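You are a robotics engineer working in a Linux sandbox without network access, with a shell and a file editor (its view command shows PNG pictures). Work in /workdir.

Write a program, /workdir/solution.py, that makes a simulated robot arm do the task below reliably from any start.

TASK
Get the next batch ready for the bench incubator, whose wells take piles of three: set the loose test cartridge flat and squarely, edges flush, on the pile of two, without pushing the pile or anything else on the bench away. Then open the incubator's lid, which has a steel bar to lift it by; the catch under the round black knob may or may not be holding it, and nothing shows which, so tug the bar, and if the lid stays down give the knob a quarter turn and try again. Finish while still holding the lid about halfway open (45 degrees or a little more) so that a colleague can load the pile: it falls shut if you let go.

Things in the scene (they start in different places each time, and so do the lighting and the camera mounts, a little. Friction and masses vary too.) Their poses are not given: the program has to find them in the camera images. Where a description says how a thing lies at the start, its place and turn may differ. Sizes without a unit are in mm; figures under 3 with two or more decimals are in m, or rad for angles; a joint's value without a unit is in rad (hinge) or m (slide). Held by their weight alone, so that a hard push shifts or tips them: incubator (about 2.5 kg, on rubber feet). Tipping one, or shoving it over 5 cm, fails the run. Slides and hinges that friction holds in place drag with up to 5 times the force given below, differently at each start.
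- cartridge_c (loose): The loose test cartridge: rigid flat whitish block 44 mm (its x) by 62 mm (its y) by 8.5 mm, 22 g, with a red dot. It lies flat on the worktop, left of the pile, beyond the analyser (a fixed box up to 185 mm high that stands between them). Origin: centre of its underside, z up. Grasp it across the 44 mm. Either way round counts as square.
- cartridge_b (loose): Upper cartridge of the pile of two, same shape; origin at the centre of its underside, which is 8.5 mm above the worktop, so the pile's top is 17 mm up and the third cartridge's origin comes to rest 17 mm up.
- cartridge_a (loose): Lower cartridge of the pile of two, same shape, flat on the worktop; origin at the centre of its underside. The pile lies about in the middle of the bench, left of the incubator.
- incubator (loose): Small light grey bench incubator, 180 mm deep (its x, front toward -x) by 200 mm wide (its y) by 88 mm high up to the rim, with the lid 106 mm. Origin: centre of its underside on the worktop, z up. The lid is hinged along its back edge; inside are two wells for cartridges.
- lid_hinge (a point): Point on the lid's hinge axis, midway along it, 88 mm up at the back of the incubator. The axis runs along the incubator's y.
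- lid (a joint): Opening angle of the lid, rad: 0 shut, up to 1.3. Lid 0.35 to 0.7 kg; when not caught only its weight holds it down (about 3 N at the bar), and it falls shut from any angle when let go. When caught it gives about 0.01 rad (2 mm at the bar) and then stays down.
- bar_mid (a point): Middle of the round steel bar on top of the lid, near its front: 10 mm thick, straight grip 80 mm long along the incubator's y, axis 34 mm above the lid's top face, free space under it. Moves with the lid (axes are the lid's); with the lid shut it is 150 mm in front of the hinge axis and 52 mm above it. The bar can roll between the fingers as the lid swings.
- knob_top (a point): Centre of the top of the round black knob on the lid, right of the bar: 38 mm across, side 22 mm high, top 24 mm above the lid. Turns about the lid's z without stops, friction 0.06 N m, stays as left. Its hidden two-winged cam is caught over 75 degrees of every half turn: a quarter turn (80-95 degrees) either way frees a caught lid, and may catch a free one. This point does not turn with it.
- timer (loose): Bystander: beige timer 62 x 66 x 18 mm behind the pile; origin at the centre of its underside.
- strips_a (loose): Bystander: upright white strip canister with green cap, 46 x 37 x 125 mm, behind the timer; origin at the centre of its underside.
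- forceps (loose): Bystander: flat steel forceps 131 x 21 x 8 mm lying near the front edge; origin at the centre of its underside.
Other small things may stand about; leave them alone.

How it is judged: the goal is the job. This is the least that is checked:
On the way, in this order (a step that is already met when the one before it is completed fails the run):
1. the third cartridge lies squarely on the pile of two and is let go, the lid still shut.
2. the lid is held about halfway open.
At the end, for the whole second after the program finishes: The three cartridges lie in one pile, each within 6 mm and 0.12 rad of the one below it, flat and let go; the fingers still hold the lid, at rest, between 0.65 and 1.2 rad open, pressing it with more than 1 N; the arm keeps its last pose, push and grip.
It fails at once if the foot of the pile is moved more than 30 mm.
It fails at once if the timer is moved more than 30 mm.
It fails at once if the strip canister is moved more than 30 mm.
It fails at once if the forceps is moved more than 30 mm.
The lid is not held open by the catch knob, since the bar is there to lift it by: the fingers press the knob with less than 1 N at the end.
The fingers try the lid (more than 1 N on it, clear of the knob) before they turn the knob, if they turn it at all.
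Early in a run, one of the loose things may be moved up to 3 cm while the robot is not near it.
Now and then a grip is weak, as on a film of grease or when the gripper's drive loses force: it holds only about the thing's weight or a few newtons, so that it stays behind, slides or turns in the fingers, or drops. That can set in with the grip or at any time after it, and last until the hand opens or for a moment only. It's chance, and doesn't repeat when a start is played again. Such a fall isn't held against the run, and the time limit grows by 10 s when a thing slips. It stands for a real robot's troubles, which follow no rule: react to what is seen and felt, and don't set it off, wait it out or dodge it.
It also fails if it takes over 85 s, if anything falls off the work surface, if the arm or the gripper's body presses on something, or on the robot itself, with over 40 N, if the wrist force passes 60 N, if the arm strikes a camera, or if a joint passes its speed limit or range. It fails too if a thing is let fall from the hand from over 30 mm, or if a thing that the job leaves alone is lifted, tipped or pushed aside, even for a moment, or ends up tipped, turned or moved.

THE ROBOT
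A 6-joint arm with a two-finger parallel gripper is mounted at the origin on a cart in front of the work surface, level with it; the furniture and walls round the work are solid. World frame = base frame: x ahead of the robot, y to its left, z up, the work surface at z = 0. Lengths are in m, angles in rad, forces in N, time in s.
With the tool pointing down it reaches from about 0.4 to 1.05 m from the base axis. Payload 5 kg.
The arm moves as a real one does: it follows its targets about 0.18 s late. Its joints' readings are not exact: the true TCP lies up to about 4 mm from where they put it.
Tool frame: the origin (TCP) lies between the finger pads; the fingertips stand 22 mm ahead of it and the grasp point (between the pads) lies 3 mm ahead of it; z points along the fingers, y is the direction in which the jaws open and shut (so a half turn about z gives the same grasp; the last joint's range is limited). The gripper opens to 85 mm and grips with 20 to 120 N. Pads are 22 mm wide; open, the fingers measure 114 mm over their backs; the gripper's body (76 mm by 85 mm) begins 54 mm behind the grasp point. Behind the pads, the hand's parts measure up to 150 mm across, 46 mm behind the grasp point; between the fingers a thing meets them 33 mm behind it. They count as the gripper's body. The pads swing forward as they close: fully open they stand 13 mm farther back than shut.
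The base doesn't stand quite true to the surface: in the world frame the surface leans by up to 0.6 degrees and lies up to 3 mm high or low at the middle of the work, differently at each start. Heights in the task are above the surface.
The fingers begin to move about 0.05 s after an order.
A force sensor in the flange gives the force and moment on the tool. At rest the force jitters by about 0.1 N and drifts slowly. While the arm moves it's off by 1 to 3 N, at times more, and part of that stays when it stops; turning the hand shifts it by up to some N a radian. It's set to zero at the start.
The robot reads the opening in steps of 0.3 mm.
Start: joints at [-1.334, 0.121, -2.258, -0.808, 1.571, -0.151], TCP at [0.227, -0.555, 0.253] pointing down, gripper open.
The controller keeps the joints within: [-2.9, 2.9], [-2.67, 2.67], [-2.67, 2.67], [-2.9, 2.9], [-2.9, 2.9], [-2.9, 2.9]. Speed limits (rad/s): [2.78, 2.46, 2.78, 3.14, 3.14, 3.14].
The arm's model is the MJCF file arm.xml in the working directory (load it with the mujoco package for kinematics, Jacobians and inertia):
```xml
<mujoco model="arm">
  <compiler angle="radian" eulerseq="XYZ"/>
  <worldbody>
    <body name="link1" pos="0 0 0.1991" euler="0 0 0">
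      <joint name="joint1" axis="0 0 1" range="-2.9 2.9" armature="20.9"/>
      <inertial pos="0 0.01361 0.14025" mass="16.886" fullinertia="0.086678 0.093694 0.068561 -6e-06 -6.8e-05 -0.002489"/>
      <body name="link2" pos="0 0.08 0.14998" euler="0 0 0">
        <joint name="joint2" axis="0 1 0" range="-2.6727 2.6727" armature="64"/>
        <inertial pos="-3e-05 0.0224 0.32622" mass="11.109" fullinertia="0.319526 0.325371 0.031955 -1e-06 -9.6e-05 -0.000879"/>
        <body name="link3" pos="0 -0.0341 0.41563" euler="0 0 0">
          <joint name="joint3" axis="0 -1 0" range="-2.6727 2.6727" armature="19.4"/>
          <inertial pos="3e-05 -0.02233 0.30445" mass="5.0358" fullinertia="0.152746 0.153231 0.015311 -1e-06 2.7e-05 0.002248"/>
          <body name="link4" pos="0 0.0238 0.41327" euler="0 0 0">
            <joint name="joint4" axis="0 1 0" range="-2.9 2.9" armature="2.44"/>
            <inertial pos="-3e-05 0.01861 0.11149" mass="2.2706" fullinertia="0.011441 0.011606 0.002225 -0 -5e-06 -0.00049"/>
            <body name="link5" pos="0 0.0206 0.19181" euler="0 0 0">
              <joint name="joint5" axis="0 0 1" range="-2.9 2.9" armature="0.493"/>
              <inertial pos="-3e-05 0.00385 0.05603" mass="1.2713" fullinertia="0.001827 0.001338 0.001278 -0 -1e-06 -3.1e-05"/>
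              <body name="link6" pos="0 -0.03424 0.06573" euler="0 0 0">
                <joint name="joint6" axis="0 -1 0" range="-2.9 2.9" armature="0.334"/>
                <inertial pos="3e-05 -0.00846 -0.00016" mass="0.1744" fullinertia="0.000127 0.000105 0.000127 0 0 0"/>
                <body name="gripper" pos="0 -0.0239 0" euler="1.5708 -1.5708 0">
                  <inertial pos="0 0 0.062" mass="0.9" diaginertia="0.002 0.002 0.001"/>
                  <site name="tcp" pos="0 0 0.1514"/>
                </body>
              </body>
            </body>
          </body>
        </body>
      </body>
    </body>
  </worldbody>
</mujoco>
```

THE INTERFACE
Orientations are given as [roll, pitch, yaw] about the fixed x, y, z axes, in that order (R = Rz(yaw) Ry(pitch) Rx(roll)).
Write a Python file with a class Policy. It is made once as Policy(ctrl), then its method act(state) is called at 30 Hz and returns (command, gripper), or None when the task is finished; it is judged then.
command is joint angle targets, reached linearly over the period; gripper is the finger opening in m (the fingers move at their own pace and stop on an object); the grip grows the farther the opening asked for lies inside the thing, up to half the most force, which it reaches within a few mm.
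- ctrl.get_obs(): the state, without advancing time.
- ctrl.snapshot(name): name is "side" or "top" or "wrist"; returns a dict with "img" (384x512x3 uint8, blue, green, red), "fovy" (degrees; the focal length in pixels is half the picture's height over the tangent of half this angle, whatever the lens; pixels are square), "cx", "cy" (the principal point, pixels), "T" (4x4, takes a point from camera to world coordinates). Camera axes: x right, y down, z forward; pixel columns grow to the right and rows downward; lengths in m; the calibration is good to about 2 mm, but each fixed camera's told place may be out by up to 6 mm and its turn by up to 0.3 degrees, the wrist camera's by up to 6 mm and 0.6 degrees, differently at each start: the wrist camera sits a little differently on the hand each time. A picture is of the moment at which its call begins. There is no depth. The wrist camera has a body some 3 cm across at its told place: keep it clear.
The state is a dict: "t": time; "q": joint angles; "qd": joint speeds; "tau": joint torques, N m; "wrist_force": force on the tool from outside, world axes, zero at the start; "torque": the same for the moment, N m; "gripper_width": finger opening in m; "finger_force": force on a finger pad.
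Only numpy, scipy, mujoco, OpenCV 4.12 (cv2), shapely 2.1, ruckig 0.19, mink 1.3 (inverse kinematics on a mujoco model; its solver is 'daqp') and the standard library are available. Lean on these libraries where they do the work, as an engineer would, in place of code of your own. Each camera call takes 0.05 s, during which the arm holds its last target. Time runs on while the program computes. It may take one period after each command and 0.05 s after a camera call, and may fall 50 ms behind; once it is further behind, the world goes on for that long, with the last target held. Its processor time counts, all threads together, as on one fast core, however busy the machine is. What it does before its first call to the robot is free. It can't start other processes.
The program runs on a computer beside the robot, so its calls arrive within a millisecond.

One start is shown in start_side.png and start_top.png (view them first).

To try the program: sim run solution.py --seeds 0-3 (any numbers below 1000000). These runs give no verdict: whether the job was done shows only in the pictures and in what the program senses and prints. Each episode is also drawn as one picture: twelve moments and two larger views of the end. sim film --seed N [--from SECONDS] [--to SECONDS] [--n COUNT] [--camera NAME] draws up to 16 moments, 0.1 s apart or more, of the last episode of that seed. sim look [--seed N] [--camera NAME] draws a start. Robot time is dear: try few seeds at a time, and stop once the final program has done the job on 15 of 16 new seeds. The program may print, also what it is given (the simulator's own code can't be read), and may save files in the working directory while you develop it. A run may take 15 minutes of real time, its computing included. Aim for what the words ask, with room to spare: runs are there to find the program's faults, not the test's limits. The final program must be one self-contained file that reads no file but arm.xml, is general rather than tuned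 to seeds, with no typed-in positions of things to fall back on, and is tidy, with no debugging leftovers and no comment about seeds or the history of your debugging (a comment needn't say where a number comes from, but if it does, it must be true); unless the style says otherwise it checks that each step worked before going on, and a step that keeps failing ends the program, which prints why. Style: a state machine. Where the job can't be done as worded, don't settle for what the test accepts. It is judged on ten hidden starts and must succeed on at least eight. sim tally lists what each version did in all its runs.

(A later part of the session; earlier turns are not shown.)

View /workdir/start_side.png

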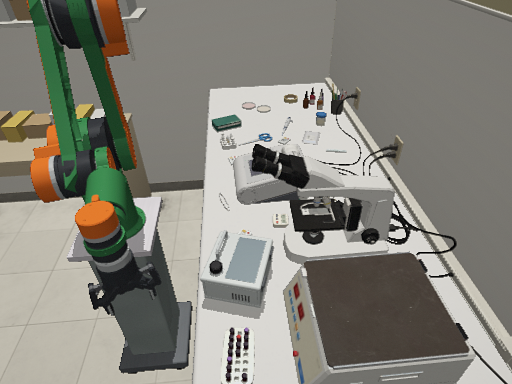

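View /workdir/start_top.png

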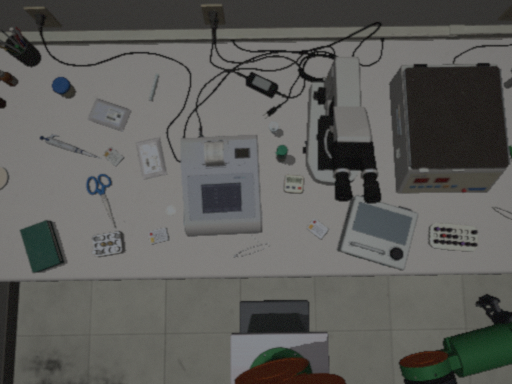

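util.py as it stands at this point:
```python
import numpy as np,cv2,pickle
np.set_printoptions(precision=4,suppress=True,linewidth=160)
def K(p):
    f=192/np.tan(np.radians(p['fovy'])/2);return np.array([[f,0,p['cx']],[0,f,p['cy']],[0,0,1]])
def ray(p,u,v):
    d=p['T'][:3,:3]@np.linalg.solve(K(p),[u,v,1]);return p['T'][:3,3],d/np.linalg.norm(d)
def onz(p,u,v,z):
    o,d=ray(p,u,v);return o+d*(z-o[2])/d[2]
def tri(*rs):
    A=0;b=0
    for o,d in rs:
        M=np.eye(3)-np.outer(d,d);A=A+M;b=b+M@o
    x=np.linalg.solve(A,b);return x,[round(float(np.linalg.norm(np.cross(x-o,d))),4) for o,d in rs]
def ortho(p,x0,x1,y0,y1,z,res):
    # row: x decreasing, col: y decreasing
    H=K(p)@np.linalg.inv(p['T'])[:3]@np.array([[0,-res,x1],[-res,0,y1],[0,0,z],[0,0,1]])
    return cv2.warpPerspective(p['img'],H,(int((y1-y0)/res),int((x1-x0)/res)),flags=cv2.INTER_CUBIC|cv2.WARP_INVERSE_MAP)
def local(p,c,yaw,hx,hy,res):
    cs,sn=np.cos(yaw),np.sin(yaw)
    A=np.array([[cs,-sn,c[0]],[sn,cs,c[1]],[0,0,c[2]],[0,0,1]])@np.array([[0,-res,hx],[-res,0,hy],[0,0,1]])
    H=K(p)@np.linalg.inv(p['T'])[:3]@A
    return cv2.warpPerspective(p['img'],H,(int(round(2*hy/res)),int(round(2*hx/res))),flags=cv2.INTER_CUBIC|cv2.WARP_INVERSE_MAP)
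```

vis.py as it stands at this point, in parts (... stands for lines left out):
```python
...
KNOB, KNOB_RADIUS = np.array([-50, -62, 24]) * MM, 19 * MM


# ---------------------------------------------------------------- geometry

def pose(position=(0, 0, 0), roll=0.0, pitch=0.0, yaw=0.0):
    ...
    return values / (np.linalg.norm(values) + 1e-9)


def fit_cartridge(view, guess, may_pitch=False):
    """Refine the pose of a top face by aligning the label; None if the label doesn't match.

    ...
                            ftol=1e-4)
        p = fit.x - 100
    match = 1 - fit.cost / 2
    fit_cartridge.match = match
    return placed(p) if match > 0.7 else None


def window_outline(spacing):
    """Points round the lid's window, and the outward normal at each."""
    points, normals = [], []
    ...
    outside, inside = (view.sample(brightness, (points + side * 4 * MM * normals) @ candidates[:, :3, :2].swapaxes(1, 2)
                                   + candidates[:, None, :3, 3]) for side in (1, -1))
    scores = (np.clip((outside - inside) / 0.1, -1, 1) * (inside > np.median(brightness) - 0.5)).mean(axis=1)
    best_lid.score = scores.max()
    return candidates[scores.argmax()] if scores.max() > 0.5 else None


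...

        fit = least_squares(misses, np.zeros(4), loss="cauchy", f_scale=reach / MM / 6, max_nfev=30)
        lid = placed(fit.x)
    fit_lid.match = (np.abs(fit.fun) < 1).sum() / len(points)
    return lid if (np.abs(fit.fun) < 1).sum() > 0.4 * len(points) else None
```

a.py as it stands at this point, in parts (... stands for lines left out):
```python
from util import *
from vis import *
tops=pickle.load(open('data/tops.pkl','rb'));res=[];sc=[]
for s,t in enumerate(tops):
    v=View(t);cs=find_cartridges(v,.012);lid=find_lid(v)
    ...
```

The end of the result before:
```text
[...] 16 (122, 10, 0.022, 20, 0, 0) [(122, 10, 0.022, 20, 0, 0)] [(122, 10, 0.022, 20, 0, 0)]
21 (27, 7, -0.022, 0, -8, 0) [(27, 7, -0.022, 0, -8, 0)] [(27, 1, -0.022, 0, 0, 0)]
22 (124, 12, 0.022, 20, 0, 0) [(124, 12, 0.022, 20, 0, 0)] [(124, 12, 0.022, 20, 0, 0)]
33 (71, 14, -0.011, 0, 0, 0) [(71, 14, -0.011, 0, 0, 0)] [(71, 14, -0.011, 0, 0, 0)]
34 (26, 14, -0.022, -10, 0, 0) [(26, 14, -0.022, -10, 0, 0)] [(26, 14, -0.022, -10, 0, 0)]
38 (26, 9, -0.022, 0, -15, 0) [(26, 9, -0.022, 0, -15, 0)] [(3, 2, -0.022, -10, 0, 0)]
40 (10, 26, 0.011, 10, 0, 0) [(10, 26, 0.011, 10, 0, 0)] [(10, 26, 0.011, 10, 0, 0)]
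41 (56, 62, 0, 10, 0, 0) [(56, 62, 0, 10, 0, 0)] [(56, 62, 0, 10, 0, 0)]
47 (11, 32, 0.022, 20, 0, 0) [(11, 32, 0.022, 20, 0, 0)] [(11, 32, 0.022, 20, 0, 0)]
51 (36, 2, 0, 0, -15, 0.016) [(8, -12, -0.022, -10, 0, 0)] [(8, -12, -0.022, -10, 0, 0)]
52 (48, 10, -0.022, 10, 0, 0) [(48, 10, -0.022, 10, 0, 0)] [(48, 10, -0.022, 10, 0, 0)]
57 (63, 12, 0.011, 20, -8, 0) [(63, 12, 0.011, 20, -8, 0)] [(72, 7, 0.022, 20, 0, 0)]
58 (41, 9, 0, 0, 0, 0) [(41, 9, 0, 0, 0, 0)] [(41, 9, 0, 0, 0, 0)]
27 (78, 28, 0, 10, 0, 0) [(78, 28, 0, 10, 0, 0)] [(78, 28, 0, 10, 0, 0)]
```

```bash
cd /workdir; python3 - <<'E'
v=open('vis.py').read()
vision=v[v.index('# ---------------------------------------------------------------- geometry'):]
vision=vision.replace("    best_lid.score = scores.max()\n","").replace("    fit_cartridge.match = match\n","").replace("    fit_lid.match = (np.abs(fit.fun) < 1).sum() / len(points)\n","")
a=vision.index('def fit_cartridge');b=vision.index('def window_outline')
vision=vision[:a]+'''def fit_cartridge(view, guess, may_swing=False):
    """Refine the pose of a top face by aligning the label; None if the label doesn't match.

    may_swing frees the turn about the face's x, which is how a cartridge can swing between the pads.
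    """
    red, yellow = view.label_colours()
    colours = np.clip(np.maximum(red, 0) + np.maximum(yellow, 0), 0.2, 0.6)
    brightness = np.log(view.image[..., 2] + 10)
    lines = np.minimum(cv2.morphologyEx(brightness, cv2.MORPH_BLACKHAT, np.ones((5, 5), np.uint8)), 0.5)
    fingers = cv2.morphologyEx((view.image[..., 2] < 30).astype(np.uint8), cv2.MORPH_OPEN, np.ones((5, 5)))
    hidden = cv2.dilate(fingers, np.ones((9, 9))).astype(np.float32)
    pixel = view.pixel_size(guess[:3, 3])
    points = LABEL_POINTS[::3, ::3].reshape(-1, 2)
    areas = points[:, 1] > 12 * MM, (points[:, 1] < 13 * MM) & (np.abs(points[:, 0] + 3 * MM) < 13 * MM)

    def placed(p):
        return guess @ pose(p[:3] * MM, yaw=p[3] / 30, roll=p[4] / 30 if may_swing else 0)

    p = np.zeros(5 if may_swing else 4)
    for blur in 1.6 * MM, 0.6 * MM:
        in_sight = view.sample(hidden, apply(placed(p), points)) < 0.5
        regions = [area & in_sight for area in areas]
        if min(region.sum() for region in regions) < 150:
            return None
        seen = [cv2.GaussianBlur(channel, None, blur / pixel) for channel in (colours, lines)]
        drawn = [cv2.GaussianBlur(mask, None, np.hypot(blur, 0.6 * pixel) / LABEL_STEP)[::3, ::3].ravel()
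                 for mask in (LABEL_COLOURS, LABEL_LINES)]
        drawn = [standardised(mask[region]) for mask, region in zip(drawn, regions)]

        def mismatch(p):
            world = apply(placed(p), points)
            parts = [standardised(view.sample(channel, world[region])) - mask
                     for channel, mask, region in zip(seen, drawn, regions)]
            return np.concatenate([*parts, 0.002 * p])

        fit = least_squares(mismatch, p, jac=lambda p: approx_fprime(p, mismatch, 0.02), ftol=1e-4, max_nfev=20)
        p = fit.x
    return placed(p) if fit.cost < 0.6 else None


def see_cartridges(view, height):
    """Exact poses of all top faces in a wrist picture."""
    faces = (fit_cartridge(view, guess) for guess in find_cartridges(view, height))
    return [face for face in faces if face is not None]


'''+vision[b:]
vision=vision.rstrip()+'''


def see_lid(view, guess):
    """Exact pose of the lid in a wrist picture, searched for some centimetres round the guess."""
    steps = np.arange(-40, 41, 5) * MM
    turns = np.array([guess @ pose(yaw=yaw) for yaw in np.radians(np.arange(-12, 13, 3))])
    rough = best_lid(view, np.vstack([shifted(turns, (x, y, 0)) for x in steps for y in steps]))
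    return None if rough is None else fit_lid(view, rough)


def find_dark_shape(view, height, rectangles):
    """Pose of a dark shape that stands square to the bench, given as rectangles (x, y, half x, half y); or None."""
    step, rim = 2 * MM, 12 * MM
    x, y = np.meshgrid(np.arange(0.35, 1.0, step), np.arange(-0.6, 0.6, step), indexing="ij")
    plan = view.sample(np.log(view.grey + 10), np.dstack([x, y, np.full(x.shape, height)]))
    rectangles = np.array(rectangles)
    low = (rectangles[:, :2] - rectangles[:, 2:]).min(axis=0) - rim
    high = (rectangles[:, :2] + rectangles[:, 2:]).max(axis=0) + rim
    grid = np.dstack(np.meshgrid(*map(np.arange, low, high, (step, step)), indexing="ij"))
    template = np.all([(np.abs(grid - r[:2]) > r[2:]).any(axis=2) for r in rectangles], axis=0)
    scores = cv2.matchTemplate(plan, template.astype(np.float32), cv2.TM_CCOEFF_NORMED)
    best = np.unravel_index(scores.argmax(), scores.shape)
    return pose([x[best] - low[0], y[best] - low[1], 0]) if scores[best] > 0.6 else None


def find_canister(view):
    """Foot of the strip canister, from its green cap; or None."""
    _, green, red = np.moveaxis(view.image, 2, 0)
    caps = [p for p, area in view.blobs(green > 1.25 * red + 8, CANISTER_HEIGHT) if 400e-6 < area < 2500e-6]
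    return pose([*min(caps, key=lambda p: abs(p[1]))[:2], 0]) if caps else None
'''
head='''"""Put the third test cartridge on the pile, then open the incubator's lid and hold it half open.

The top camera gives the rough layout, the wrist camera the exact poses, and touch the height of the worktop.
Grasps and routes are chosen for their clearance in a coarse model of the hand and of what stands about.
Poses are 4x4 matrices; a cartridge's pose is that of its top face, the lid's that of the middle of its top face.
"""
from collections import Counter, deque
from itertools import product

import cv2
import mink
import mujoco
import numpy as np
from scipy.interpolate import CubicSpline
from scipy.ndimage import convolve1d, map_coordinates
from scipy.optimize import approx_fprime, least_squares
from scipy.sparse import csr_matrix
from scipy.sparse.csgraph import dijkstra
from scipy.spatial import KDTree
from scipy.spatial.transform import Rotation, Slerp

MM = 1e-3
PERIOD = 1 / 30
UP = np.array([0.0, 0.0, 1.0])

# Cartridge; the label is given in the frame of its top face.
CART_WIDTH, CART_LENGTH, CART_HEIGHT = 44 * MM, 62 * MM, 8.5 * MM
DOT, DOT_RADIUS = np.array([11, 21]) * MM, 5 * MM
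PATCH, PATCH_HALF = np.array([-9, 21]) * MM, np.array([8, 6]) * MM
LINES = np.array([[(4, 14), (5, -2), (6, -20)], [(-2, 16), (0, -2), (0, -20)],
                  [(-8, 18), (-5, -2), (-6, -20)], [(-14, 20), (-10, -2), (-12, -20)]]) * MM

# Incubator, in the frame of the shut lid.
LID_HEIGHT = 106 * MM
WINDOW, WINDOW_HALF = np.array([27.5, 0]) * MM, np.array([45, 85]) * MM
HINGE = np.array([90, 0, -18]) * MM
BAR, BAR_THICKNESS = np.array([-60, 28, 34]) * MM, 10 * MM
KNOB, KNOB_RADIUS = np.array([-50, -62, 24]) * MM, 19 * MM

# Marks by which the top camera finds the tall things: height, and rectangles (x, y, half x, half y).
ANALYSER_SCREEN = 0.112, [(0, 0, 0.046, 0.062)]
MICROSCOPE_EYEPIECES = 0.39, [(0, 0.036, 0.035, 0.019), (0, -0.036, 0.035, 0.019)]
CANISTER_HEIGHT = 125 * MM

# Their shapes, about the point on the worktop under the mark. The eyepieces are drawn thick, for safety.
SHAPES = {
    "analyser": """
        <frame euler="0 0 1.8">
          <geom type="cylinder" fromto="-.071 -.124 .05 -.071 .128 .05" size=".046"/>
          <geom type="box" pos=".049 .002 .076" size=".123 .126 .046" euler="0 -12 0"/>
          <geom type="box" pos=".15 .002 .093" size=".05 .126 .093"/>
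        </frame>""",
    "microscope": """
        <geom type="capsule" fromto="-.015 .036 .392 .09 .036 .34" size=".032"/>
        <geom type="capsule" fromto="-.015 -.036 .392 .09 -.036 .34" size=".032"/>
        <geom type="box" pos=".17 0 .33" size=".1 .06 .045"/>
        <geom type="box" pos=".2 -.005 .07" size=".1 .07 .07"/>
        <geom type="cylinder" pos=".167 -.005 .023" size=".1 .023"/>""",
    "canister": '<geom type="cylinder" pos="0 0 .063" size=".03 .063"/>',
    "pile": '<geom type="box" pos="0 0 -.0085" size=".022 .031 .0085"/>',
    "housing": '<geom type="box" pos="0 0 -.062" size=".09 .1 .044"/>',
    "lid": '<geom type="box" pos="0 0 -.009" size=".09 .1 .009"/>',
    "knob": '<geom type="cylinder" pos="-.05 -.062 .012" size=".02 .012"/>',
    "bar": """
        <geom type="capsule" fromto="-.06 -.02 .034 -.06 .076 .034" size=".005"/>
        <geom type="capsule" fromto="-.06 -.02 0 -.06 -.02 .034" size=".005"/>
        <geom type="capsule" fromto="-.06 .076 0 -.06 .076 .034" size=".005"/>""",
}

PAD_HALF_WIDTH = 11 * MM
CART_OPENING, BAR_OPENING, KNOB_OPENING = 55 * MM, 32 * MM, 54 * MM
SQUEEZE = 5 * MM                # how far inside the cartridge the fingers are sent
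LIGHT_SQUEEZE = 3 * MM          # the same for bar and knob
TIP_GAP = 1.2 * MM              # the fingertips end this far above the underside of a gripped cartridge
HOVER = 25 * MM                 # straight stretch before and after a grasp or a release
ROOM = 12 * MM                  # clearance at which a working posture is good enough
ROUTE_ROOM = 40 * MM            # the same on the way
TOUCH_FORCE, BUMP_FORCE, CATCH_FORCE = 3.0, 14.0, 8.0
TUG_ANGLE, OPEN_ANGLE = np.radians(3), np.radians(49)
MAX_VISITS = 5


'''
open('head.txt','w').write(head+vision)
E
cat > tail.txt <<'E'


# ---------------------------------------------------------- arm and hand

HAND_DOWN = pose(yaw=-np.pi / 2) @ pose(roll=np.pi)     # jaws along x, camera on the -y side


def fingertip(opening):
    """How far the fingertips stand ahead of the TCP; the pads swing on 57.5 mm links."""
    return np.sqrt((57.5 * MM) ** 2 - (opening / 2 - 5.7 * MM) ** 2) - 35.2 * MM


def blend(start, end, shares):
    """Poses at the given shares of the straight way from start to end."""
    poses = np.tile(np.eye(4), (len(shares), 1, 1))
    poses[:, :3, :3] = Slerp([0, 1], Rotation.from_matrix([start[:3, :3], end[:3, :3]]))(shares).as_matrix()
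    poses[:, :3, 3] = start[:3, 3] + np.outer(shares, end[:3, 3] - start[:3, 3])
    return poses


def angle_between(A, B):
    """Angle between the z axes of two poses."""
    return np.arccos(np.clip(A[:3, 2] @ B[:3, 2], -1, 1))


class Arm:
    """Kinematics of the arm."""
    JOINT_SPEEDS = 0.45 * np.array([2.78, 2.46, 2.78, 3.14, 3.14, 3.14])
    ELBOW_FOLD = 2.662
    LEANS = np.radians(np.arange(0, 19, 2))

    def __init__(self):
        model = mujoco.MjModel.from_xml_path("arm.xml")
        self.configuration = mink.Configuration(model)
        self.task = mink.FrameTask("tcp", "site", position_cost=1.0, orientation_cost=0.3)
        self.limits = [mink.ConfigurationLimit(model)]
        link = {n: model.body(f"link{n}").pos for n in range(1, 7)}
        self.shoulder_height = link[1][2] + link[2][2]
        self.side_offset = sum(link[n][1] for n in range(2, 6))
        self.wrist_length = link[5][2] + link[6][2]
        self.tool_length = model.site("tcp").pos[2] - model.body("gripper").pos[1] - link[6][1]
        self.folded_span = abs(link[3][2] + link[4][2] * np.exp(1j * self.ELBOW_FOLD))

    def tool(self, q):
        self.configuration.update(q)
        return self.configuration.get_transform_frame_to_world("tcp", "site").as_matrix()

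    def joints(self, tool, seed):
        self.configuration.update(seed)
        self.task.set_target(mink.SE3.from_matrix(tool))
        for _ in range(12):
            step = mink.solve_ik(self.configuration, [self.task], 1.0, "daqp", damping=1e-8, limits=self.limits)
            self.configuration.integrate_inplace(step, 1.0)
            if np.abs(step).max() < 2e-3:
                break
        return self.configuration.q

    def spare_fold(self, tools):
        """How much nearer to the shoulder joint 4 could come before the elbow is fully folded."""
        axes = tools[:, :3, 2]
        wrists = tools[:, :3, 3] - self.tool_length * axes
        radii = np.maximum(np.hypot(wrists[:, 0], wrists[:, 1]), self.side_offset)
        turns = np.arctan2(wrists[:, 1], wrists[:, 0]) - np.arcsin(self.side_offset / radii)
        sides = np.c_[-np.sin(turns), np.cos(turns), np.zeros(len(turns))]
        links = np.cross(axes, sides)
        joint4 = wrists - self.wrist_length * links / np.linalg.norm(links, axis=1, keepdims=True)
        return np.linalg.norm(joint4 - self.side_offset * sides - self.shoulder_height * UP, axis=1) - self.folded_span

    def within_reach(self, tools):
        """Lean the hand outward about its fingertips where a pose is too near the base.

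        Returns the poses and their leans; the lean is infinite where none is enough.
        """
        tools = np.array(tools)
        leans = np.zeros(len(tools))
        near = np.flatnonzero(self.spare_fold(tools) < 0)
        if len(near):
            tips = tools[near, :3, 3] + 19 * MM * tools[near, :3, 2]
            axes = np.cross(UP, tips)
            axes /= np.linalg.norm(axes, axis=1, keepdims=True)

            def leaned(angles):
                result = tools[near]
                result[:, :3, :3] = Rotation.from_rotvec(axes * angles).as_matrix() @ result[:, :3, :3]
                result[:, :3, 3] = tips - 19 * MM * result[:, :3, 2]
                return result

            spare = np.array([self.spare_fold(leaned(lean)) for lean in self.LEANS]).T
            needed = np.array([np.interp(0, np.maximum.accumulate(row), self.LEANS) for row in spare])
            tools[near] = leaned(needed[:, None])
            leans[near] = np.where(spare.max(axis=1) < 0, np.inf, needed)
        return tools, leans


class Scene:
    """Coarse model of the hand among some of the things on the bench; it measures clearances."""

    def __init__(self, things, opening, held=None):
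        obstacles = "".join(self.frame(T, SHAPES[name]) for name, T in things.items())
        load = "" if held is None else self.frame(held, '<geom type="box" pos="0 0 -.004" size=".022 .031 .004"/>')
        self.model = mujoco.MjModel.from_xml_string(f"""
            <mujoco>
              <default><geom margin="{ROUTE_ROOM}"/></default>
              <worldbody>
                {obstacles}
                <body>
                  <freejoint/>
                  <geom type="cylinder" fromto="0 0 -.051 0 0 -.273" size=".041"/>
                  <geom type="sphere" pos=".082 -.016 -.12" size=".021"/>
                  {self.fingers(opening)}{load}
                </body>
              </worldbody>
            </mujoco>""")
        self.data = mujoco.MjData(self.model)

    @staticmethod
    def frame(T, geoms):
        quaternion = Rotation.from_matrix(T[:3, :3]).as_quat(scalar_first=True)
        return '<frame pos="{} {} {}" quat="{} {} {} {}">{}</frame>'.format(*T[:3, 3], *quaternion, geoms)

    @staticmethod
    def fingers(opening):
        """Each finger as pairs of capsules: pad, its carrier, outer link and inner link."""
        y, z = opening / 2 / MM, fingertip(opening) / MM
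        tip, back, knuckle = (y + 4, z - 4), (y + 8, z - 25), (y + 25.5, z - 51)
        crank = 56 + 0.16 * y, -66 - 0.56 * y
        links = [(tip, back, 7, 4), (back, knuckle, 7, 6.5), (knuckle, crank, 7, 6.5),
                 ((13, -80), (y + 7.5, z - 44.5), 14, 5.5)]
        return "".join('<geom type="capsule" fromto="{} {} {} {} {} {}" size="{}"/>'.format(
            *MM * np.array([edge * x, side * a[0], a[1], edge * x, side * b[0], b[1], radius]))
            for (a, b, x, radius), side, edge in product(links, (1, -1), (1, -1)))

    def clearances(self, tools):
        tools = np.asarray(tools)
        states = np.c_[tools[:, :3, 3], Rotation.from_matrix(tools[:, :3, :3]).as_quat(scalar_first=True)]
        result = np.full(len(tools), ROUTE_ROOM)
        for i, state in enumerate(states):
            self.data.qpos[:] = state
            mujoco.mj_kinematics(self.model, self.data)
            mujoco.mj_collision(self.model, self.data)
            if self.data.ncon:
                result[i] = min(self.data.contact.dist.min(), ROUTE_ROOM)
        return result


# ---------------------------------------------------------------- planning

def facing_hand(face):
    """A cartridge's pose, turned half a turn if need be so that its -y end is the one to the robot's right."""
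    bearing = np.arctan2(face[1, 3], face[0, 3])
    return face if abs(wrap(yaw_of(face) - bearing - np.radians(20))) < np.pi / 2 else face @ pose(yaw=np.pi)


def cartridge_grasp(along, lean):
    """Tool pose in the frame of the top face, shifted along the cartridge and leaning about the jaw axis."""
    depth = CART_HEIGHT - TIP_GAP - PAD_HALF_WIDTH * abs(np.sin(lean))
    return pose([0, along, -depth], roll=-lean) @ HAND_DOWN @ pose([0, 0, -fingertip(CART_WIDTH)])


def swung(lid, angle):
    return lid @ pose(HINGE, pitch=angle) @ pose(-HINGE)


class Planner:
    """Chooses postures and routes that keep clear of the things found so far."""

    def __init__(self, arm):
        self.arm = arm
        self.things = {}

    def scene(self, opening, held=None, without=(), lid_angle=0.0):
        things = dict(self.things, housing=self.things["lid"])
        things.update(dict.fromkeys(("lid", "bar", "knob"), swung(things["lid"], lid_angle)))
        return Scene({name: T for name, T in things.items() if name not in without}, opening, held)

    def rate(self, scene, tools, room=ROOM):
        """For each pose the clearance, counted up to room, and the lean that it takes to reach it."""
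        tools, leans = self.arm.within_reach(tools)
        return np.where(np.isinf(leans), -1, np.minimum(scene.clearances(tools), room)), np.minimum(leans, 1)

    def approach(self, scene, tool):
        """Least clearance on the way straight down to a pose, and the leans at its end and start."""
        room, leans = self.rate(scene, [shifted(tool, height * UP) for height in (0, HOVER / 2, HOVER)])
        return room.min(), leans[0], leans[-1]

    def placement(self, scene, held):
        """Score and tool pose for setting the held cartridge on the pile, level if there is room for that."""
        target = facing_hand(self.things["pile"]) @ pose([0, 0, CART_HEIGHT])
        options = []
        for tilt in np.radians([0, -7, -14]):
            tool = target @ pose(pitch=tilt) @ np.linalg.inv(held)
            room, lean, hover_lean = self.approach(scene, tool)
            options.append((room - 30 * MM * (lean - tilt) - 5 * MM * hover_lean, tool))
            if room >= ROOM:
                break
        return max(options, key=lambda option: option[0])

    def grasp(self, face, on_pile):
        """Tool pose for picking the cartridge up, such that there is also room to put it on the pile."""
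        here = self.scene(CART_OPENING, without=("pile",) if on_pile else ())
        there = self.scene(CART_OPENING - 4 * MM, without=("pile",))
        options = sorted((0.12 * abs(along) + 7 * MM * abs(lean), along, lean) for along, lean
                         in product(np.arange(-21, 22, 7) * MM, np.radians([-20, -10, 0, 10, 20])))
        best, best_score = None, -np.inf
        for cost, along, lean in options:
            if ROOM - cost <= best_score:
                break
            grasp = cartridge_grasp(along, lean)
            room, reach_lean, _ = self.approach(here, face @ grasp)
            score = min(room - 30 * MM * reach_lean, self.placement(there, np.linalg.inv(grasp))[0]) - cost
            if score > best_score:
                best, best_score = face @ grasp, score
        return best

    def pile_viewpoint(self, held, camera, spare):
        """Tool pose from which the camera sees the pile past the held cartridge, with a margin to spare."""
        scene = self.scene(CART_WIDTH, held)
        pile = facing_hand(self.things["pile"])
        offsets = np.array(list(product((0, -0.04, -0.08), np.arange(0, 0.13, 0.02), (0.05, 0.08, 0.11, 0.14, 0.17))))
        tools, _ = self.arm.within_reach([pile @ pose(offset) @ np.linalg.inv(held) for offset in offsets])

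        def rows(face_in_tool, y):
            p = apply(np.linalg.inv(camera) @ face_in_tool, [(-CART_WIDTH / 2, y), (CART_WIDTH / 2, y)])
            return p[:, 1] / p[:, 2]

        limit = rows(held, -CART_LENGTH / 2).min()
        in_sight = np.array([rows(seen, CART_LENGTH / 2 + spare).max() < limit
                             and rows(seen, -CART_LENGTH / 2 - spare).min() > -0.6
                             for seen in np.linalg.inv(tools) @ pile])
        room, leans = self.rate(scene, tools, 25 * MM)
        return tools[np.argmax(room + in_sight - 0.1 * np.linalg.norm(offsets, axis=1) - 10 * MM * leans)]

    def viewpoint(self, wanted, opening, offsets):
        """The pose near the wanted one that has room round it."""
        offsets = np.array(offsets)
        tools = [shifted(wanted, offset) for offset in offsets]
        room, leans = self.rate(self.scene(opening), tools, 25 * MM)
        return tools[np.argmax(room - 0.1 * np.linalg.norm(offsets, axis=1) - 20 * MM * leans)]

    def lid_opening(self):
        """The tool pose as a function of the lid's angle.

        The hand can't turn with the lid, or the microscope would be in its way: after the tug it lets the bar
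        roll between the pads, and leans sideways and toward the robot as far as is needed.
        """
        lid = self.things["lid"]

        def path(along, side, first, last):
            def tool(angle):
                pitch = np.interp(angle, [0, TUG_ANGLE, OPEN_ANGLE], [-first, TUG_ANGLE - first, -last])
                grip = apply(swung(np.eye(4), angle), BAR + [0, along, 0])
                return lid @ pose(grip, pitch=pitch) @ pose(roll=side) @ HAND_DOWN @ pose([0, 0, -1 * MM])
            return tool

        angles = OPEN_ANGLE * np.array([1, 0, 0.8, 0.6, 0.3])
        scenes = [self.scene(BAR_THICKNESS if angle else BAR_OPENING, without=("bar",), lid_angle=angle)
                  for angle in angles]
        options = sorted((0.08 * abs(along) + MM * (5 * abs(side) + 4 * abs(first) + 4 * abs(last)),
                          along, side, first, last) for along, side, first, last
                         in product((-15 * MM, 0, 15 * MM), np.radians([-15, 0, 10, 20, 30, 40]),
                                    np.radians([-14, -7, 0, 7]), np.radians([0, 5, 10, 15])))
        best, best_score = None, -np.inf
        for cost, *posture in options:
            tool, score = path(*posture), ROOM - cost
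            for angle, scene in zip(angles, scenes):
                if score <= best_score:
                    break
                tools = tool(angle)[None]
                score = min(score, scene.clearances(tools)[0] - cost, 4 * self.arm.spare_fold(tools)[0] - cost)
            if score > best_score:
                best, best_score = tool, score
        return best if best_score > -10 * MM else None

    def knob_turn(self):
        """The tool pose as a function of the share of the quarter turn that is done.

        The jaws start and end 45 degrees to either side of the bar's nearer post.
        """
        knob = self.things["lid"] @ pose(KNOB)
        depth = 14 * MM - fingertip(2 * KNOB_RADIUS)
        return lambda share: knob @ pose(yaw=np.radians(-32 + 90 * share)) @ HAND_DOWN @ pose([0, 0, depth])

    def route(self, scene, start, goal, keep_low):
        """Poses along the cheapest way through a grid of positions, and the clearance at each."""
        step = 20 * MM
        a, b = start[:3, 3], goal[:3, 3]
        low, high = np.minimum(a, b) - [0.04, 0.04, 0.01], np.maximum(a, b) + [0.02, 0.04, 0.05]
        low[0], high[0], high[2] = min(low[0] + 0.03, 0.39), max(high[0], 0.48), max(high[2], 0.22)
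        axes = [centre + step * np.arange(np.ceil((lo - centre) / step), (hi - centre) / step)
                for centre, lo, hi in zip(b, low, high)]
        nodes = np.vstack([a, b, np.stack(np.meshgrid(*axes), axis=-1).reshape(-1, 3)])

        def posed(points):
            from_start, to_goal = (np.linalg.norm(points - end, axis=1) for end in (a, b))
            tools = blend(start, goal, from_start / (from_start + to_goal + 1e-9))
            tools[:, :3, 3] = points
            return tools

        room, leans = self.rate(scene, posed(nodes), ROUTE_ROOM)
        costs = 1 + 2 * leans + np.where(room > 0, 2 * (ROUTE_ROOM / (room + 2 * MM)) ** 2 - 1.8, 2000 - 1e5 * room)
        if keep_low:
            costs += 40 * (nodes[:, 2] - low[2])
        i, j = KDTree(nodes).query_pairs(1.75 * step, output_type="ndarray").T
        lengths = np.linalg.norm(nodes[i] - nodes[j], axis=1) + 1e-6
        graph = csr_matrix((lengths * (costs[i] + costs[j]), (i, j)), shape=(len(nodes),) * 2)
        _, toward_goal = dijkstra(graph, directed=False, indices=1, return_predecessors=True)
        way = [0]
        while way[-1] != 1:
            way.append(toward_goal[way[-1]])
        points = nodes[way]
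        for _ in range(2):
            points[1:-1] = (points[:-2] + 2 * points[1:-1] + points[2:]) / 4
        tools = posed(points)
        tools = np.vstack([[start], *(blend(*pair, [0.5, 1]) for pair in zip(tools, tools[1:]))])
        return tools, self.rate(scene, tools, ROUTE_ROOM)[0]


# ------------------------------------------------------------------ motion

class Setback(Exception):
    """A step went wrong; the state machine goes on from the given state."""

    def __init__(self, reason, state=None):
        super().__init__(reason)
        self.state = state


class Robot:
    """The robot's movements and senses. Movements are generators that yield once per control period."""

    def __init__(self, ctrl, arm):
        self.ctrl, self.arm = ctrl, arm
        self.state = None
        self.q = None
        self.opening = 85 * MM
        self.forces = deque(maxlen=15)
        self.camera_error = np.zeros(3)     # true less told place of the wrist camera, in the tool frame
        self.check_grip = None              # while something is held: raises a Setback if it is lost

    def sense(self, state):
        self.state = state
        self.forces.append(np.array(state["wrist_force"]))
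        if self.q is None:
            self.q = np.array(state["q"])

    @property
    def tool(self):
        return self.arm.tool(self.state["q"])

    @property
    def target(self):
        return self.arm.tool(self.q)

    @property
    def width(self):
        return self.state["gripper_width"]

    def force(self, samples=2):
        return np.mean(list(self.forces)[-samples:], axis=0)

    def look(self):
        """A wrist picture and the tool's pose when it was taken."""
        tool = self.arm.tool(self.ctrl.get_obs()["q"])
        return View(self.ctrl.snapshot("wrist"), tool[:3, :3] @ self.camera_error), tool

    def tick(self):
        yield
        if self.check_grip:
            self.check_grip()

    def wait(self, seconds):
        for _ in range(round(seconds / PERIOD)):
            yield from self.tick()

    def settle(self, tolerance=0.002):
        for _ in range(25):
            if np.abs(self.state["q"] - self.q).max() < tolerance:
                break
            yield from self.tick()

    def move_fingers(self, opening):
        self.opening = opening
        widths = deque(maxlen=4)
        for _ in range(40):
            yield from self.tick()
            widths.append(self.width)
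            if len(widths) == widths.maxlen and np.ptp(widths) < 0.2 * MM:
                break

    def grip(self, size, squeeze):
        """Close the fingers, and say whether they hold something of that size firmly."""
        yield from self.move_fingers(size - squeeze)
        yield from self.wait(0.1)
        return abs(self.width - size) < 2.5 * MM and self.state["finger_force"] > 5

    def release(self, opening):
        self.check_grip = None
        yield from self.move_fingers(opening)

    def follow(self, tools, speeds):
        """Move smoothly through poses, the first of which is the present target; back off from a bump."""
        tools, _ = self.arm.within_reach(tools)
        joints = [self.q]
        for tool in tools[1:]:
            joints.append(self.arm.joints(tool, joints[-1]))
        durations = np.maximum((np.abs(np.diff(joints, axis=0)) / self.arm.JOINT_SPEEDS).max(axis=1),
                               np.linalg.norm(np.diff(tools[:, :3, 3], axis=0), axis=1) / speeds)
        times = np.r_[0, np.cumsum(durations + 1e-6)]
        window = np.hanning(15)
        ticks = np.arange(-6 * PERIOD, times[-1] + 7 * PERIOD, PERIOD)
        samples = np.array([np.interp(ticks, times, column) for column in np.transpose(joints)]).T
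        samples = convolve1d(samples, window / window.sum(), axis=0, mode="nearest")
        for i, self.q in enumerate(samples):
            yield from self.tick()
            if i > 6 and np.linalg.norm(self.force() - self.forces[max(-i, -len(self.forces))]) > BUMP_FORCE:
                for self.q in samples[max(i - 20, 0):i - 5][::-1]:
                    yield from self.tick()
                yield from self.settle()
                raise Setback("the hand bumped into something")
        yield from self.settle()

    def move(self, goal, speed=0.1):
        """Move in a straight line."""
        yield from self.follow(blend(self.target, goal, np.linspace(0, 1, 8)), speed)

    def aim(self, tool):
        self.q = self.arm.joints(self.arm.within_reach([tool])[0][0], self.q)
        yield from self.tick()

    def feel_down(self, goal, above, below):
        """Lower the hand from above to below a pose until it touches; the height over the pose then, or None."""
        yield from self.move(shifted(goal, above * UP), 0.06)
        rest = self.force(4)
        for height in np.arange(above, -below, -8 * MM * PERIOD):
            yield from self.aim(shifted(goal, height * UP))
            if (self.force(1) - rest)[2] > TOUCH_FORCE:
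                height += (self.tool - self.target)[2, 3]
                yield from self.aim(shifted(goal, height * UP))
                return height
        return None

    def guide(self, path, values, rest, yielding, stop=None):
        """Follow path(value) while holding a jointed thing, giving way to forces that its joint can't follow.

        yielding(value) projects a force onto the directions in which to give way. Returns the last value reached.
        """
        give = self.target[:3, 3] - self.arm.within_reach([path(values[0])])[0][0][:3, 3]
        for value in values:
            force = self.force() - rest
            if stop and stop(value, force):
                return value
            if np.linalg.norm(force) > 2.5 * BUMP_FORCE:
                raise Setback("the force on the hand grew too large")
            push = yielding(value) @ force
            give += 0.3 * MM * PERIOD * push * max(0, 1 - 2.5 / (np.linalg.norm(push) + 1e-9))
            yield from self.aim(shifted(path(value), give))
        return values[-1]


def eased(start, end, seconds):
    """Values from start to end, one per period, setting off and stopping gently."""
    return start + (end - start) * (1 - np.cos(np.linspace(0, np.pi, max(2, round(seconds / PERIOD))))) / 2


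# ----------------------------------------------------------- state machine

class Policy:
    """Each state is a generator that does one step, checks it, and returns the next state."""

    def __init__(self, ctrl):
        self.ctrl = ctrl
        self.arm = Arm()
        self.robot = Robot(ctrl, self.arm)
        self.planner = Planner(self.arm)
        self.things = self.planner.things
        self.visits = Counter()
        self.machine = self.run()
        self.calibrated = False
        self.cartridge = None       # last known pose of the loose cartridge
        self.held = None            # its pose in the tool frame while it is held, -y end toward the camera
        self.label_turn = None      # from that frame to the frame of its label
        self.camera = None          # the wrist camera's pose in the tool frame
        self.worktop = 0.0          # height of the worktop
        self.pick_pose = None
        self.place_pose = None
        self.bar_path = None
        self.lid_angle = 0.0
        self.rest_force = None

    def act(self, state):
        self.robot.sense(state)
        try:
            next(self.machine)
        except StopIteration:
            return None
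        return self.robot.q, self.robot.opening

    def run(self):
        state = self.survey
        while state:
            self.visits[state] += 1
            try:
                state = yield from state()
            except Setback as setback:
                print(f"{self.robot.state['t']:.1f} s, {state.__name__}: {setback}")
                retry = setback.state or self.fallback(state)
                self.visits["setbacks", state] += 1
                if self.visits["setbacks", state] >= MAX_VISITS:
                    print(f"Giving up: {state.__name__} keeps failing ({setback}).")
                    return
                state = retry

    def fallback(self, state):
        """Where to go on after a setback that names no state."""
        if state in (self.tug, self.turn_knob, self.lift_lid, self.hold_lid):
            return self.let_go_of_lid
        if state in (self.pick, self.check_pile):
            return self.search
        return self.carry if state == self.place else state

    def travel(self, goal, opening=None):
        """Go to a pose by a route that keeps clear of things; low and slow while carrying."""
        robot, carrying = self.robot, self.held is not None
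        if opening is not None:
            robot.opening = opening
        scene = self.planner.scene(max(robot.opening, robot.width), self.held)
        tools, room = self.planner.route(scene, robot.target, goal, carrying)
        speeds = np.clip(0.05 + 8 * np.minimum(room[:-1], room[1:]), 0.05, 0.2 if carrying else 0.4)
        yield from robot.follow(tools, speeds)

    def align_layout(self, seen, expected):
        """Correct the top camera's error by a thing that both cameras saw, unless it has been moved."""
        if gap(seen, expected) < 13 * MM:
            for name, T in self.things.items():
                self.things[name] = shifted(T, [*(seen - expected)[:2, 3], 0])

    # The cartridge.

    def survey(self):
        """Find everything roughly with the top camera."""
        yield
        view = View(self.ctrl.snapshot("top"))
        found = {"lid": find_lid(view), "analyser": find_dark_shape(view, *ANALYSER_SCREEN),
                 "microscope": find_dark_shape(view, *MICROSCOPE_EYEPIECES), "canister": find_canister(view)}
        self.things.update({name: T for name, T in found.items() if T is not None})
        if "lid" not in self.things or "analyser" not in self.things:
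            raise Setback("the incubator or the analyser is not in the top picture")
        lid, analyser = self.things["lid"], self.things["analyser"]
        piles = [face for face in find_cartridges(view, 2 * CART_HEIGHT) if gap(face, lid) < 0.45]
        loose = [face for face in find_cartridges(view, CART_HEIGHT)
                 if face[1, 3] > analyser[1, 3] and gap(face, analyser) < 0.45]
        if not piles or not loose:
            raise Setback("the pile or the loose cartridge is not in the top picture")
        self.things["pile"] = min(piles, key=lambda face: gap(face, lid))
        self.cartridge = min(loose, key=lambda face: gap(face, self.things["pile"]))
        return self.calibrate

    def look_at_cartridge(self):
        view, tool = self.robot.look()
        faces = [face for face in see_cartridges(view, self.cartridge[2, 3]) if gap(face, self.cartridge) < 0.06]
        if not faces:
            raise Setback("the loose cartridge is not where it was seen", self.search)
        self.camera = np.linalg.inv(tool) @ view.camera
        return min(faces, key=lambda face: gap(face, self.cartridge)), tool

    def calibrate(self):
        """See the cartridge with the hand at two turns, which shows how far off the wrist camera's told place is."""
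        def above(face, turn):
            return facing_hand(face) @ pose([0, 0, 0.14], yaw=turn) @ HAND_DOWN

        expected = self.cartridge
        yield from self.travel(above(expected, np.radians(75)), CART_OPENING)
        self.cartridge, first_tool = first, _ = self.look_at_cartridge()
        yield from self.robot.move(above(first, 0))
        second, second_tool = self.look_at_cartridge()
        error = np.linalg.solve((first_tool - second_tool)[:2, :2], (second - first)[:2, 3])
        if np.linalg.norm(error) > 14 * MM:
            raise Setback("the two looks at the cartridge disagree")
        self.robot.camera_error[:2] += error
        self.cartridge = shifted(second, second_tool[:3, :2] @ error)
        self.calibrated = True

        view = View(self.ctrl.snapshot("top"))
        piles = [face for face in find_cartridges(view, 2 * CART_HEIGHT) if gap(face, self.things["pile"]) < 0.05]
        self.things["pile"] = piles[0] if piles else self.things["pile"]
        self.align_layout(self.cartridge, expected)
        return self.pick

    def lies_on_pile(self, face):
        return gap(face, self.things["pile"]) < 40 * MM and face[2, 3] > self.things["pile"][2, 3] + CART_HEIGHT / 2

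    def search(self):
        """Look for the cartridge from above, from higher at each try."""
        yield from self.robot.release(max(CART_OPENING, self.robot.width))
        self.held = None
        failures = self.visits["setbacks", self.search]
        wanted = facing_hand(pose([*self.cartridge[:2, 3], 0.15 + 0.04 * failures])) @ HAND_DOWN
        offsets = product((0, -0.04, -0.08, -0.12), (0, 0.04, 0.08), (0,))
        yield from self.travel(self.planner.viewpoint(wanted, CART_OPENING, list(offsets)), CART_OPENING)
        view, _ = self.robot.look()
        faces = [face for face in see_cartridges(view, self.worktop + CART_HEIGHT) if gap(face, self.cartridge) < 0.2
                 and (gap(face, self.things["pile"]) > 30 * MM or self.lies_on_pile(face))]
        if not faces:
            raise Setback("the loose cartridge is nowhere to be seen")
        self.cartridge = min(faces, key=lambda face: gap(face, self.cartridge))
        return self.pick if self.calibrated else self.calibrate

    def check_cartridge_grip(self):
        if self.robot.width < CART_WIDTH - SQUEEZE + 1.5 * MM:
            self.cartridge = self.robot.tool @ self.held
            self.robot.check_grip = None
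            raise Setback("the cartridge slipped out of the fingers", self.search)

    def see_held(self, view, tool):
        """Update the pose of the cartridge in the hand."""
        guess = tool @ self.held @ self.label_turn
        face = fit_cartridge(view, guess, may_swing=True)
        if face is not None and angle_between(face, guess) < np.radians(5):
            face = fit_cartridge(view, guess)
        if face is None:
            raise Setback("the cartridge has turned in the fingers", self.put_back)
        self.held = np.linalg.inv(tool) @ face @ self.label_turn

    def pick(self):
        """Grip the cartridge with the fingertips just above its underside, and lift it."""
        robot = self.robot
        on_pile = self.lies_on_pile(self.cartridge)
        face = facing_hand(self.cartridge)
        grasp = self.planner.grasp(face, on_pile)
        yield from self.travel(shifted(grasp, HOVER * UP), CART_OPENING)
        closer, _ = self.look_at_cartridge()
        grasp = closer @ np.linalg.inv(self.cartridge) @ grasp
        self.cartridge = closer
        if on_pile:
            yield from robot.move(shifted(grasp, 1 * MM * UP), 0.04)
        else:
            swing = -grasp[2, 2] * (fingertip(CART_WIDTH) - fingertip(CART_OPENING))
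            touch = yield from robot.feel_down(shifted(grasp, -(TIP_GAP + swing) * UP), 9 * MM, 10 * MM)
            if touch is None:
                raise Setback("the fingertips did not meet the worktop")
            grasp = shifted(grasp, touch * UP)
            robot.camera_error -= touch * UP
            self.cartridge = shifted(self.cartridge, touch * UP)
            self.worktop = self.cartridge[2, 3] - CART_HEIGHT
            yield from robot.aim(grasp)
            yield from robot.settle(0.001)
        if not (yield from robot.grip(CART_WIDTH, SQUEEZE)):
            yield from robot.release(CART_OPENING)
            yield from robot.move(shifted(grasp, HOVER * UP))
            raise Setback("the fingers did not close firmly on the cartridge")
        face = facing_hand(self.cartridge)
        self.pick_pose = grasp
        self.held = np.linalg.inv(robot.tool) @ face
        self.label_turn = np.linalg.inv(face) @ self.cartridge
        robot.check_grip = self.check_cartridge_grip
        yield from robot.move(shifted(grasp, (HOVER + 10 * MM) * UP), 0.06)
        self.see_held(*robot.look())
        return self.carry

    def put_back(self):
        """Set a badly held cartridge down where it came from."""
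        yield from self.travel(shifted(self.pick_pose, 50 * MM * UP))
        yield from self.robot.feel_down(self.pick_pose, 30 * MM, 1 * MM)
        self.cartridge = self.robot.tool @ self.held
        yield from self.robot.release(CART_OPENING)
        yield from self.robot.move(shifted(self.robot.target, HOVER * UP))
        return self.search

    def carry(self):
        """Take the cartridge to the pile, and see both in one picture so that the camera's errors cancel."""
        spare = 12 * MM + 15 * MM * self.visits["setbacks", self.carry]
        yield from self.travel(self.planner.pile_viewpoint(self.held, self.camera, spare))
        view, tool = self.robot.look()
        self.see_held(view, tool)
        expected = self.things["pile"]
        piles = [face for face in see_cartridges(view, expected[2, 3])
                 if gap(face, expected) < 0.06 and abs(face[2, 3] - expected[2, 3]) < 20 * MM]
        if not piles:
            raise Setback("the pile is not where it was seen")
        self.align_layout(piles[0], expected)
        self.things["pile"] = piles[0]
        scene = self.planner.scene(CART_OPENING - 4 * MM, without=("pile",))
        _, self.place_pose = self.planner.placement(scene, self.held)
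        return self.place

    def place(self):
        """Lower the cartridge until it rests on the pile, and let go."""
        robot = self.robot
        yield from self.travel(shifted(self.place_pose, HOVER * UP))
        before = self.held
        self.see_held(*robot.look())
        if np.abs(self.held - before)[:3, 3].max() > 3 * MM or angle_between(self.held, before) > np.radians(5):
            raise Setback("the cartridge has shifted in the fingers")
        tilt = angle_between(self.arm.within_reach([self.place_pose])[0][0] @ self.held, self.things["pile"])
        touch = yield from robot.feel_down(self.place_pose, 6 * MM + CART_LENGTH / 2 * np.sin(tilt), 6 * MM)
        yield from robot.settle(0.001)
        self.cartridge = robot.tool @ self.held @ self.label_turn
        yield from robot.release(CART_OPENING - 4 * MM)
        self.held = None
        yield from robot.move(shifted(self.place_pose, ((touch or 0) + HOVER) * UP), 0.06)
        return self.check_pile

    def check_pile(self):
        """See that the cartridge lies on the pile, edges flush."""
        yield from self.robot.move_fingers(CART_OPENING)
        pile = self.things["pile"]
        self.cartridge = pose(self.cartridge[:3, 3], yaw=yaw_of(self.cartridge))
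        self.cartridge, _ = self.look_at_cartridge()
        if not self.lies_on_pile(self.cartridge):
            raise Setback("the cartridge does not lie on the pile")
        offset, turn = gap(self.cartridge, pile), abs(wrap(yaw_of(self.cartridge) - yaw_of(pile), np.pi))
        report = f"the cartridge lies {offset / MM:.1f} mm and {turn:.3f} rad off the pile"
        if offset > 3 * MM or turn > 0.06:
            raise Setback(report, self.pick)
        print(f"{self.robot.state['t']:.1f} s: {report}")
        self.things["pile"] = self.cartridge
        return self.measure_lid

    # The lid.

    def measure_lid(self):
        """Find the shut lid exactly, and plan how to open it."""
        failures = self.visits["setbacks", self.measure_lid]
        lid = self.things["lid"]
        wanted = lid @ pose([BAR[0], 0.05, 0.11 + 0.025 * failures]) @ HAND_DOWN
        offsets = [lid[:3, :3] @ offset for offset in product((0.02, 0, -0.02, -0.04, -0.06), (0, 0.03), (0, 0.03))]
        yield from self.travel(self.planner.viewpoint(wanted, CART_OPENING, offsets), CART_OPENING)
        lid = see_lid(self.robot.look()[0], lid)
        if lid is None:
            raise Setback("the lid's window is not in the wrist picture")
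        self.things["lid"] = lid
        self.bar_path = self.planner.lid_opening()
        if self.bar_path is None:
            raise Setback("there is no room for the hand to open the lid")
        return self.tug

    def take_hold(self, tool, opening, size, back):
        """Approach along the fingers and grip."""
        yield from self.travel(tool @ pose([0, 0, -back]), opening)
        yield from self.robot.move(tool)
        yield from self.robot.wait(0.1)
        self.rest_force = self.robot.force(3)
        if not (yield from self.robot.grip(size, LIGHT_SQUEEZE)):
            raise Setback("the fingers did not close firmly on it")

    def let_go(self, opening, back):
        yield from self.robot.release(opening)
        yield from self.robot.move(self.robot.target @ pose([0, 0, -back]))

    def let_go_of_lid(self):
        """After a setback at the incubator: put the lid down if it is still held, withdraw and look again."""
        robot = self.robot
        robot.check_grip = None
        if self.lid_angle and abs(robot.width - BAR_THICKNESS) < 2 * MM:
            yield from self.swing_lid(eased(self.lid_angle, 0, 0.5 + 3 * self.lid_angle))
        self.lid_angle = 0.0
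        yield from self.let_go(KNOB_OPENING if robot.width > BAR_OPENING + 2 * MM else BAR_OPENING, 35 * MM)
        return self.measure_lid

    def check_bar_grip(self):
        if abs(self.robot.width - BAR_THICKNESS) > 2.5 * MM:
            raise Setback("the bar slipped out of the fingers")

    def swing_lid(self, angles, pull_limit=np.inf):
        """Move the held bar round the hinge; say whether the pull on it passed the limit."""
        def directions(angle):
            lid = swung(self.things["lid"], angle)
            axis, arm = lid[:3, 1], lid[:3, :3] @ ((BAR - HINGE) * [1, 0, 1])
            return np.cross(axis, arm) / np.linalg.norm(arm)

        def yielding(angle):
            return np.eye(3) - np.outer(directions(angle), directions(angle))

        def stop(angle, force):
            self.lid_angle = angle
            return -force @ directions(angle) > pull_limit

        yield from self.robot.guide(self.bar_path, angles, self.rest_force, yielding, stop)
        return stop(self.lid_angle, self.robot.force() - self.rest_force)

    def tug(self):
        """Grip the bar and pull gently, to feel whether the catch holds the lid."""
        robot = self.robot
        yield from self.take_hold(self.bar_path(0), BAR_OPENING, BAR_THICKNESS, 35 * MM)
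        robot.check_grip = self.check_bar_grip
        if not (yield from self.swing_lid(np.linspace(0, TUG_ANGLE, 45), CATCH_FORCE)):
            return self.lift_lid
        print(f"{robot.state['t']:.1f} s: the catch holds the lid")
        yield from self.swing_lid(np.linspace(self.lid_angle, 0, 4))
        yield from robot.settle(0.001)
        yield from self.let_go(BAR_OPENING, 35 * MM)
        if self.visits[self.turn_knob] >= MAX_VISITS:
            print("Giving up: the lid stays down however the knob is turned.")
            return None
        return self.turn_knob

    def turn_knob(self):
        """Give the knob a quarter turn; only the next tug can tell whether that has freed the lid."""
        turn = self.planner.knob_turn()
        yield from self.take_hold(turn(0), KNOB_OPENING, 2 * KNOB_RADIUS, 25 * MM)
        yield from self.robot.guide(turn, eased(0, 1, 1.8), self.rest_force, lambda _: np.eye(3))
        yield from self.robot.settle(0.005)
        yield from self.let_go(KNOB_OPENING, 35 * MM)
        return self.tug

    def lift_lid(self):
        """Swing the lid half open."""
        if (yield from self.swing_lid(eased(self.lid_angle, OPEN_ANGLE, 4.0), 2 * CATCH_FORCE)):
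            raise Setback("the lid resists")
        yield from self.robot.settle(0.001)
        return self.hold_lid

    def hold_lid(self):
        """Make sure that the lid rests in a firm grip, half open."""
        robot = self.robot
        yield from robot.wait(0.4)
        if robot.state["finger_force"] < 3:
            raise Setback("the grip on the bar is weak")
        bar = apply(np.linalg.inv(self.things["lid"]), robot.tool[:3, 3]) - HINGE
        angle = np.arctan2(bar[2], -bar[0]) - np.arctan2((BAR - HINGE)[2], -(BAR - HINGE)[0])
        if angle < np.radians(45):
            raise Setback("the lid is not open far enough")
        print(f"{robot.state['t']:.1f} s: holding the lid {np.degrees(angle):.0f} degrees open")
        return None
E
cat head.txt tail.txt > solution.py
cat > a.py <<'E'
from util import *
from solution import *
tops=pickle.load(open('data/tops.pkl','rb'))
A=[];M=[];C=[]
for t in tops:
    v=View(t);g=lambda T:[np.nan]*2 if T is None else T[:2,3]
    A.append(g(find_dark_shape(v,*ANALYSER_SCREEN)));M.append(g(find_dark_shape(v,*MICROSCOPE_EYEPIECES)));C.append(g(find_canister(v)))
for X in(A,M,C):X=np.array(X);print(np.nanmedian(X,0),np.nanmin(X,0),np.nanmax(X,0),np.isnan(X).sum())
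print(np.array(M).T)
E
python3 a.py
```

```text
[0.59  0.178] [0.59  0.176] [0.592 0.178] 0
[ 0.573 -0.191] [ 0.569 -0.193] [ 0.575 -0.189] 0
[ 0.7224 -0.0171] [ 0.1143 -0.0525] [0.8602 0.0192] 0
[[ 0.573  0.575  0.571  0.573  0.573  0.571  0.573  0.573  0.571  0.571  0.571  0.573  0.571  0.573  0.569  0.569  0.571  0.573  0.571  0.573  0.573  0.573
   0.573  0.573  0.575  0.571  0.571  0.573  0.573  0.573  0.571  0.571  0.571  0.573  0.573  0.573  0.571  0.573  0.573  0.573  0.571  0.571  0.573  0.573
   0.573  0.573  0.571  0.573  0.573  0.571  0.575  0.571  0.573  0.571  0.573  0.571  0.573  0.571  0.575  0.571]
 [-0.191 -0.193 -0.191 -0.193 -0.191 -0.191 -0.191 -0.191 -0.191 -0.191 -0.193 -0.191 -0.191 -0.191 -0.193 -0.189 -0.193 -0.191 -0.193 -0.191 -0.193 -0.193
  -0.191 -0.191 -0.193 -0.191 -0.191 -0.193 -0.191 -0.191 -0.191 -0.191 -0.191 -0.191 -0.191 -0.191 -0.191 -0.191 -0.191 -0.191 -0.191 -0.191 -0.191 -0.191
  -0.191 -0.193 -0.191 -0.191 -0.193 -0.191 -0.193 -0.191 -0.193 -0.193 -0.191 -0.191 -0.193 -0.191 -0.191 -0.191]]
```

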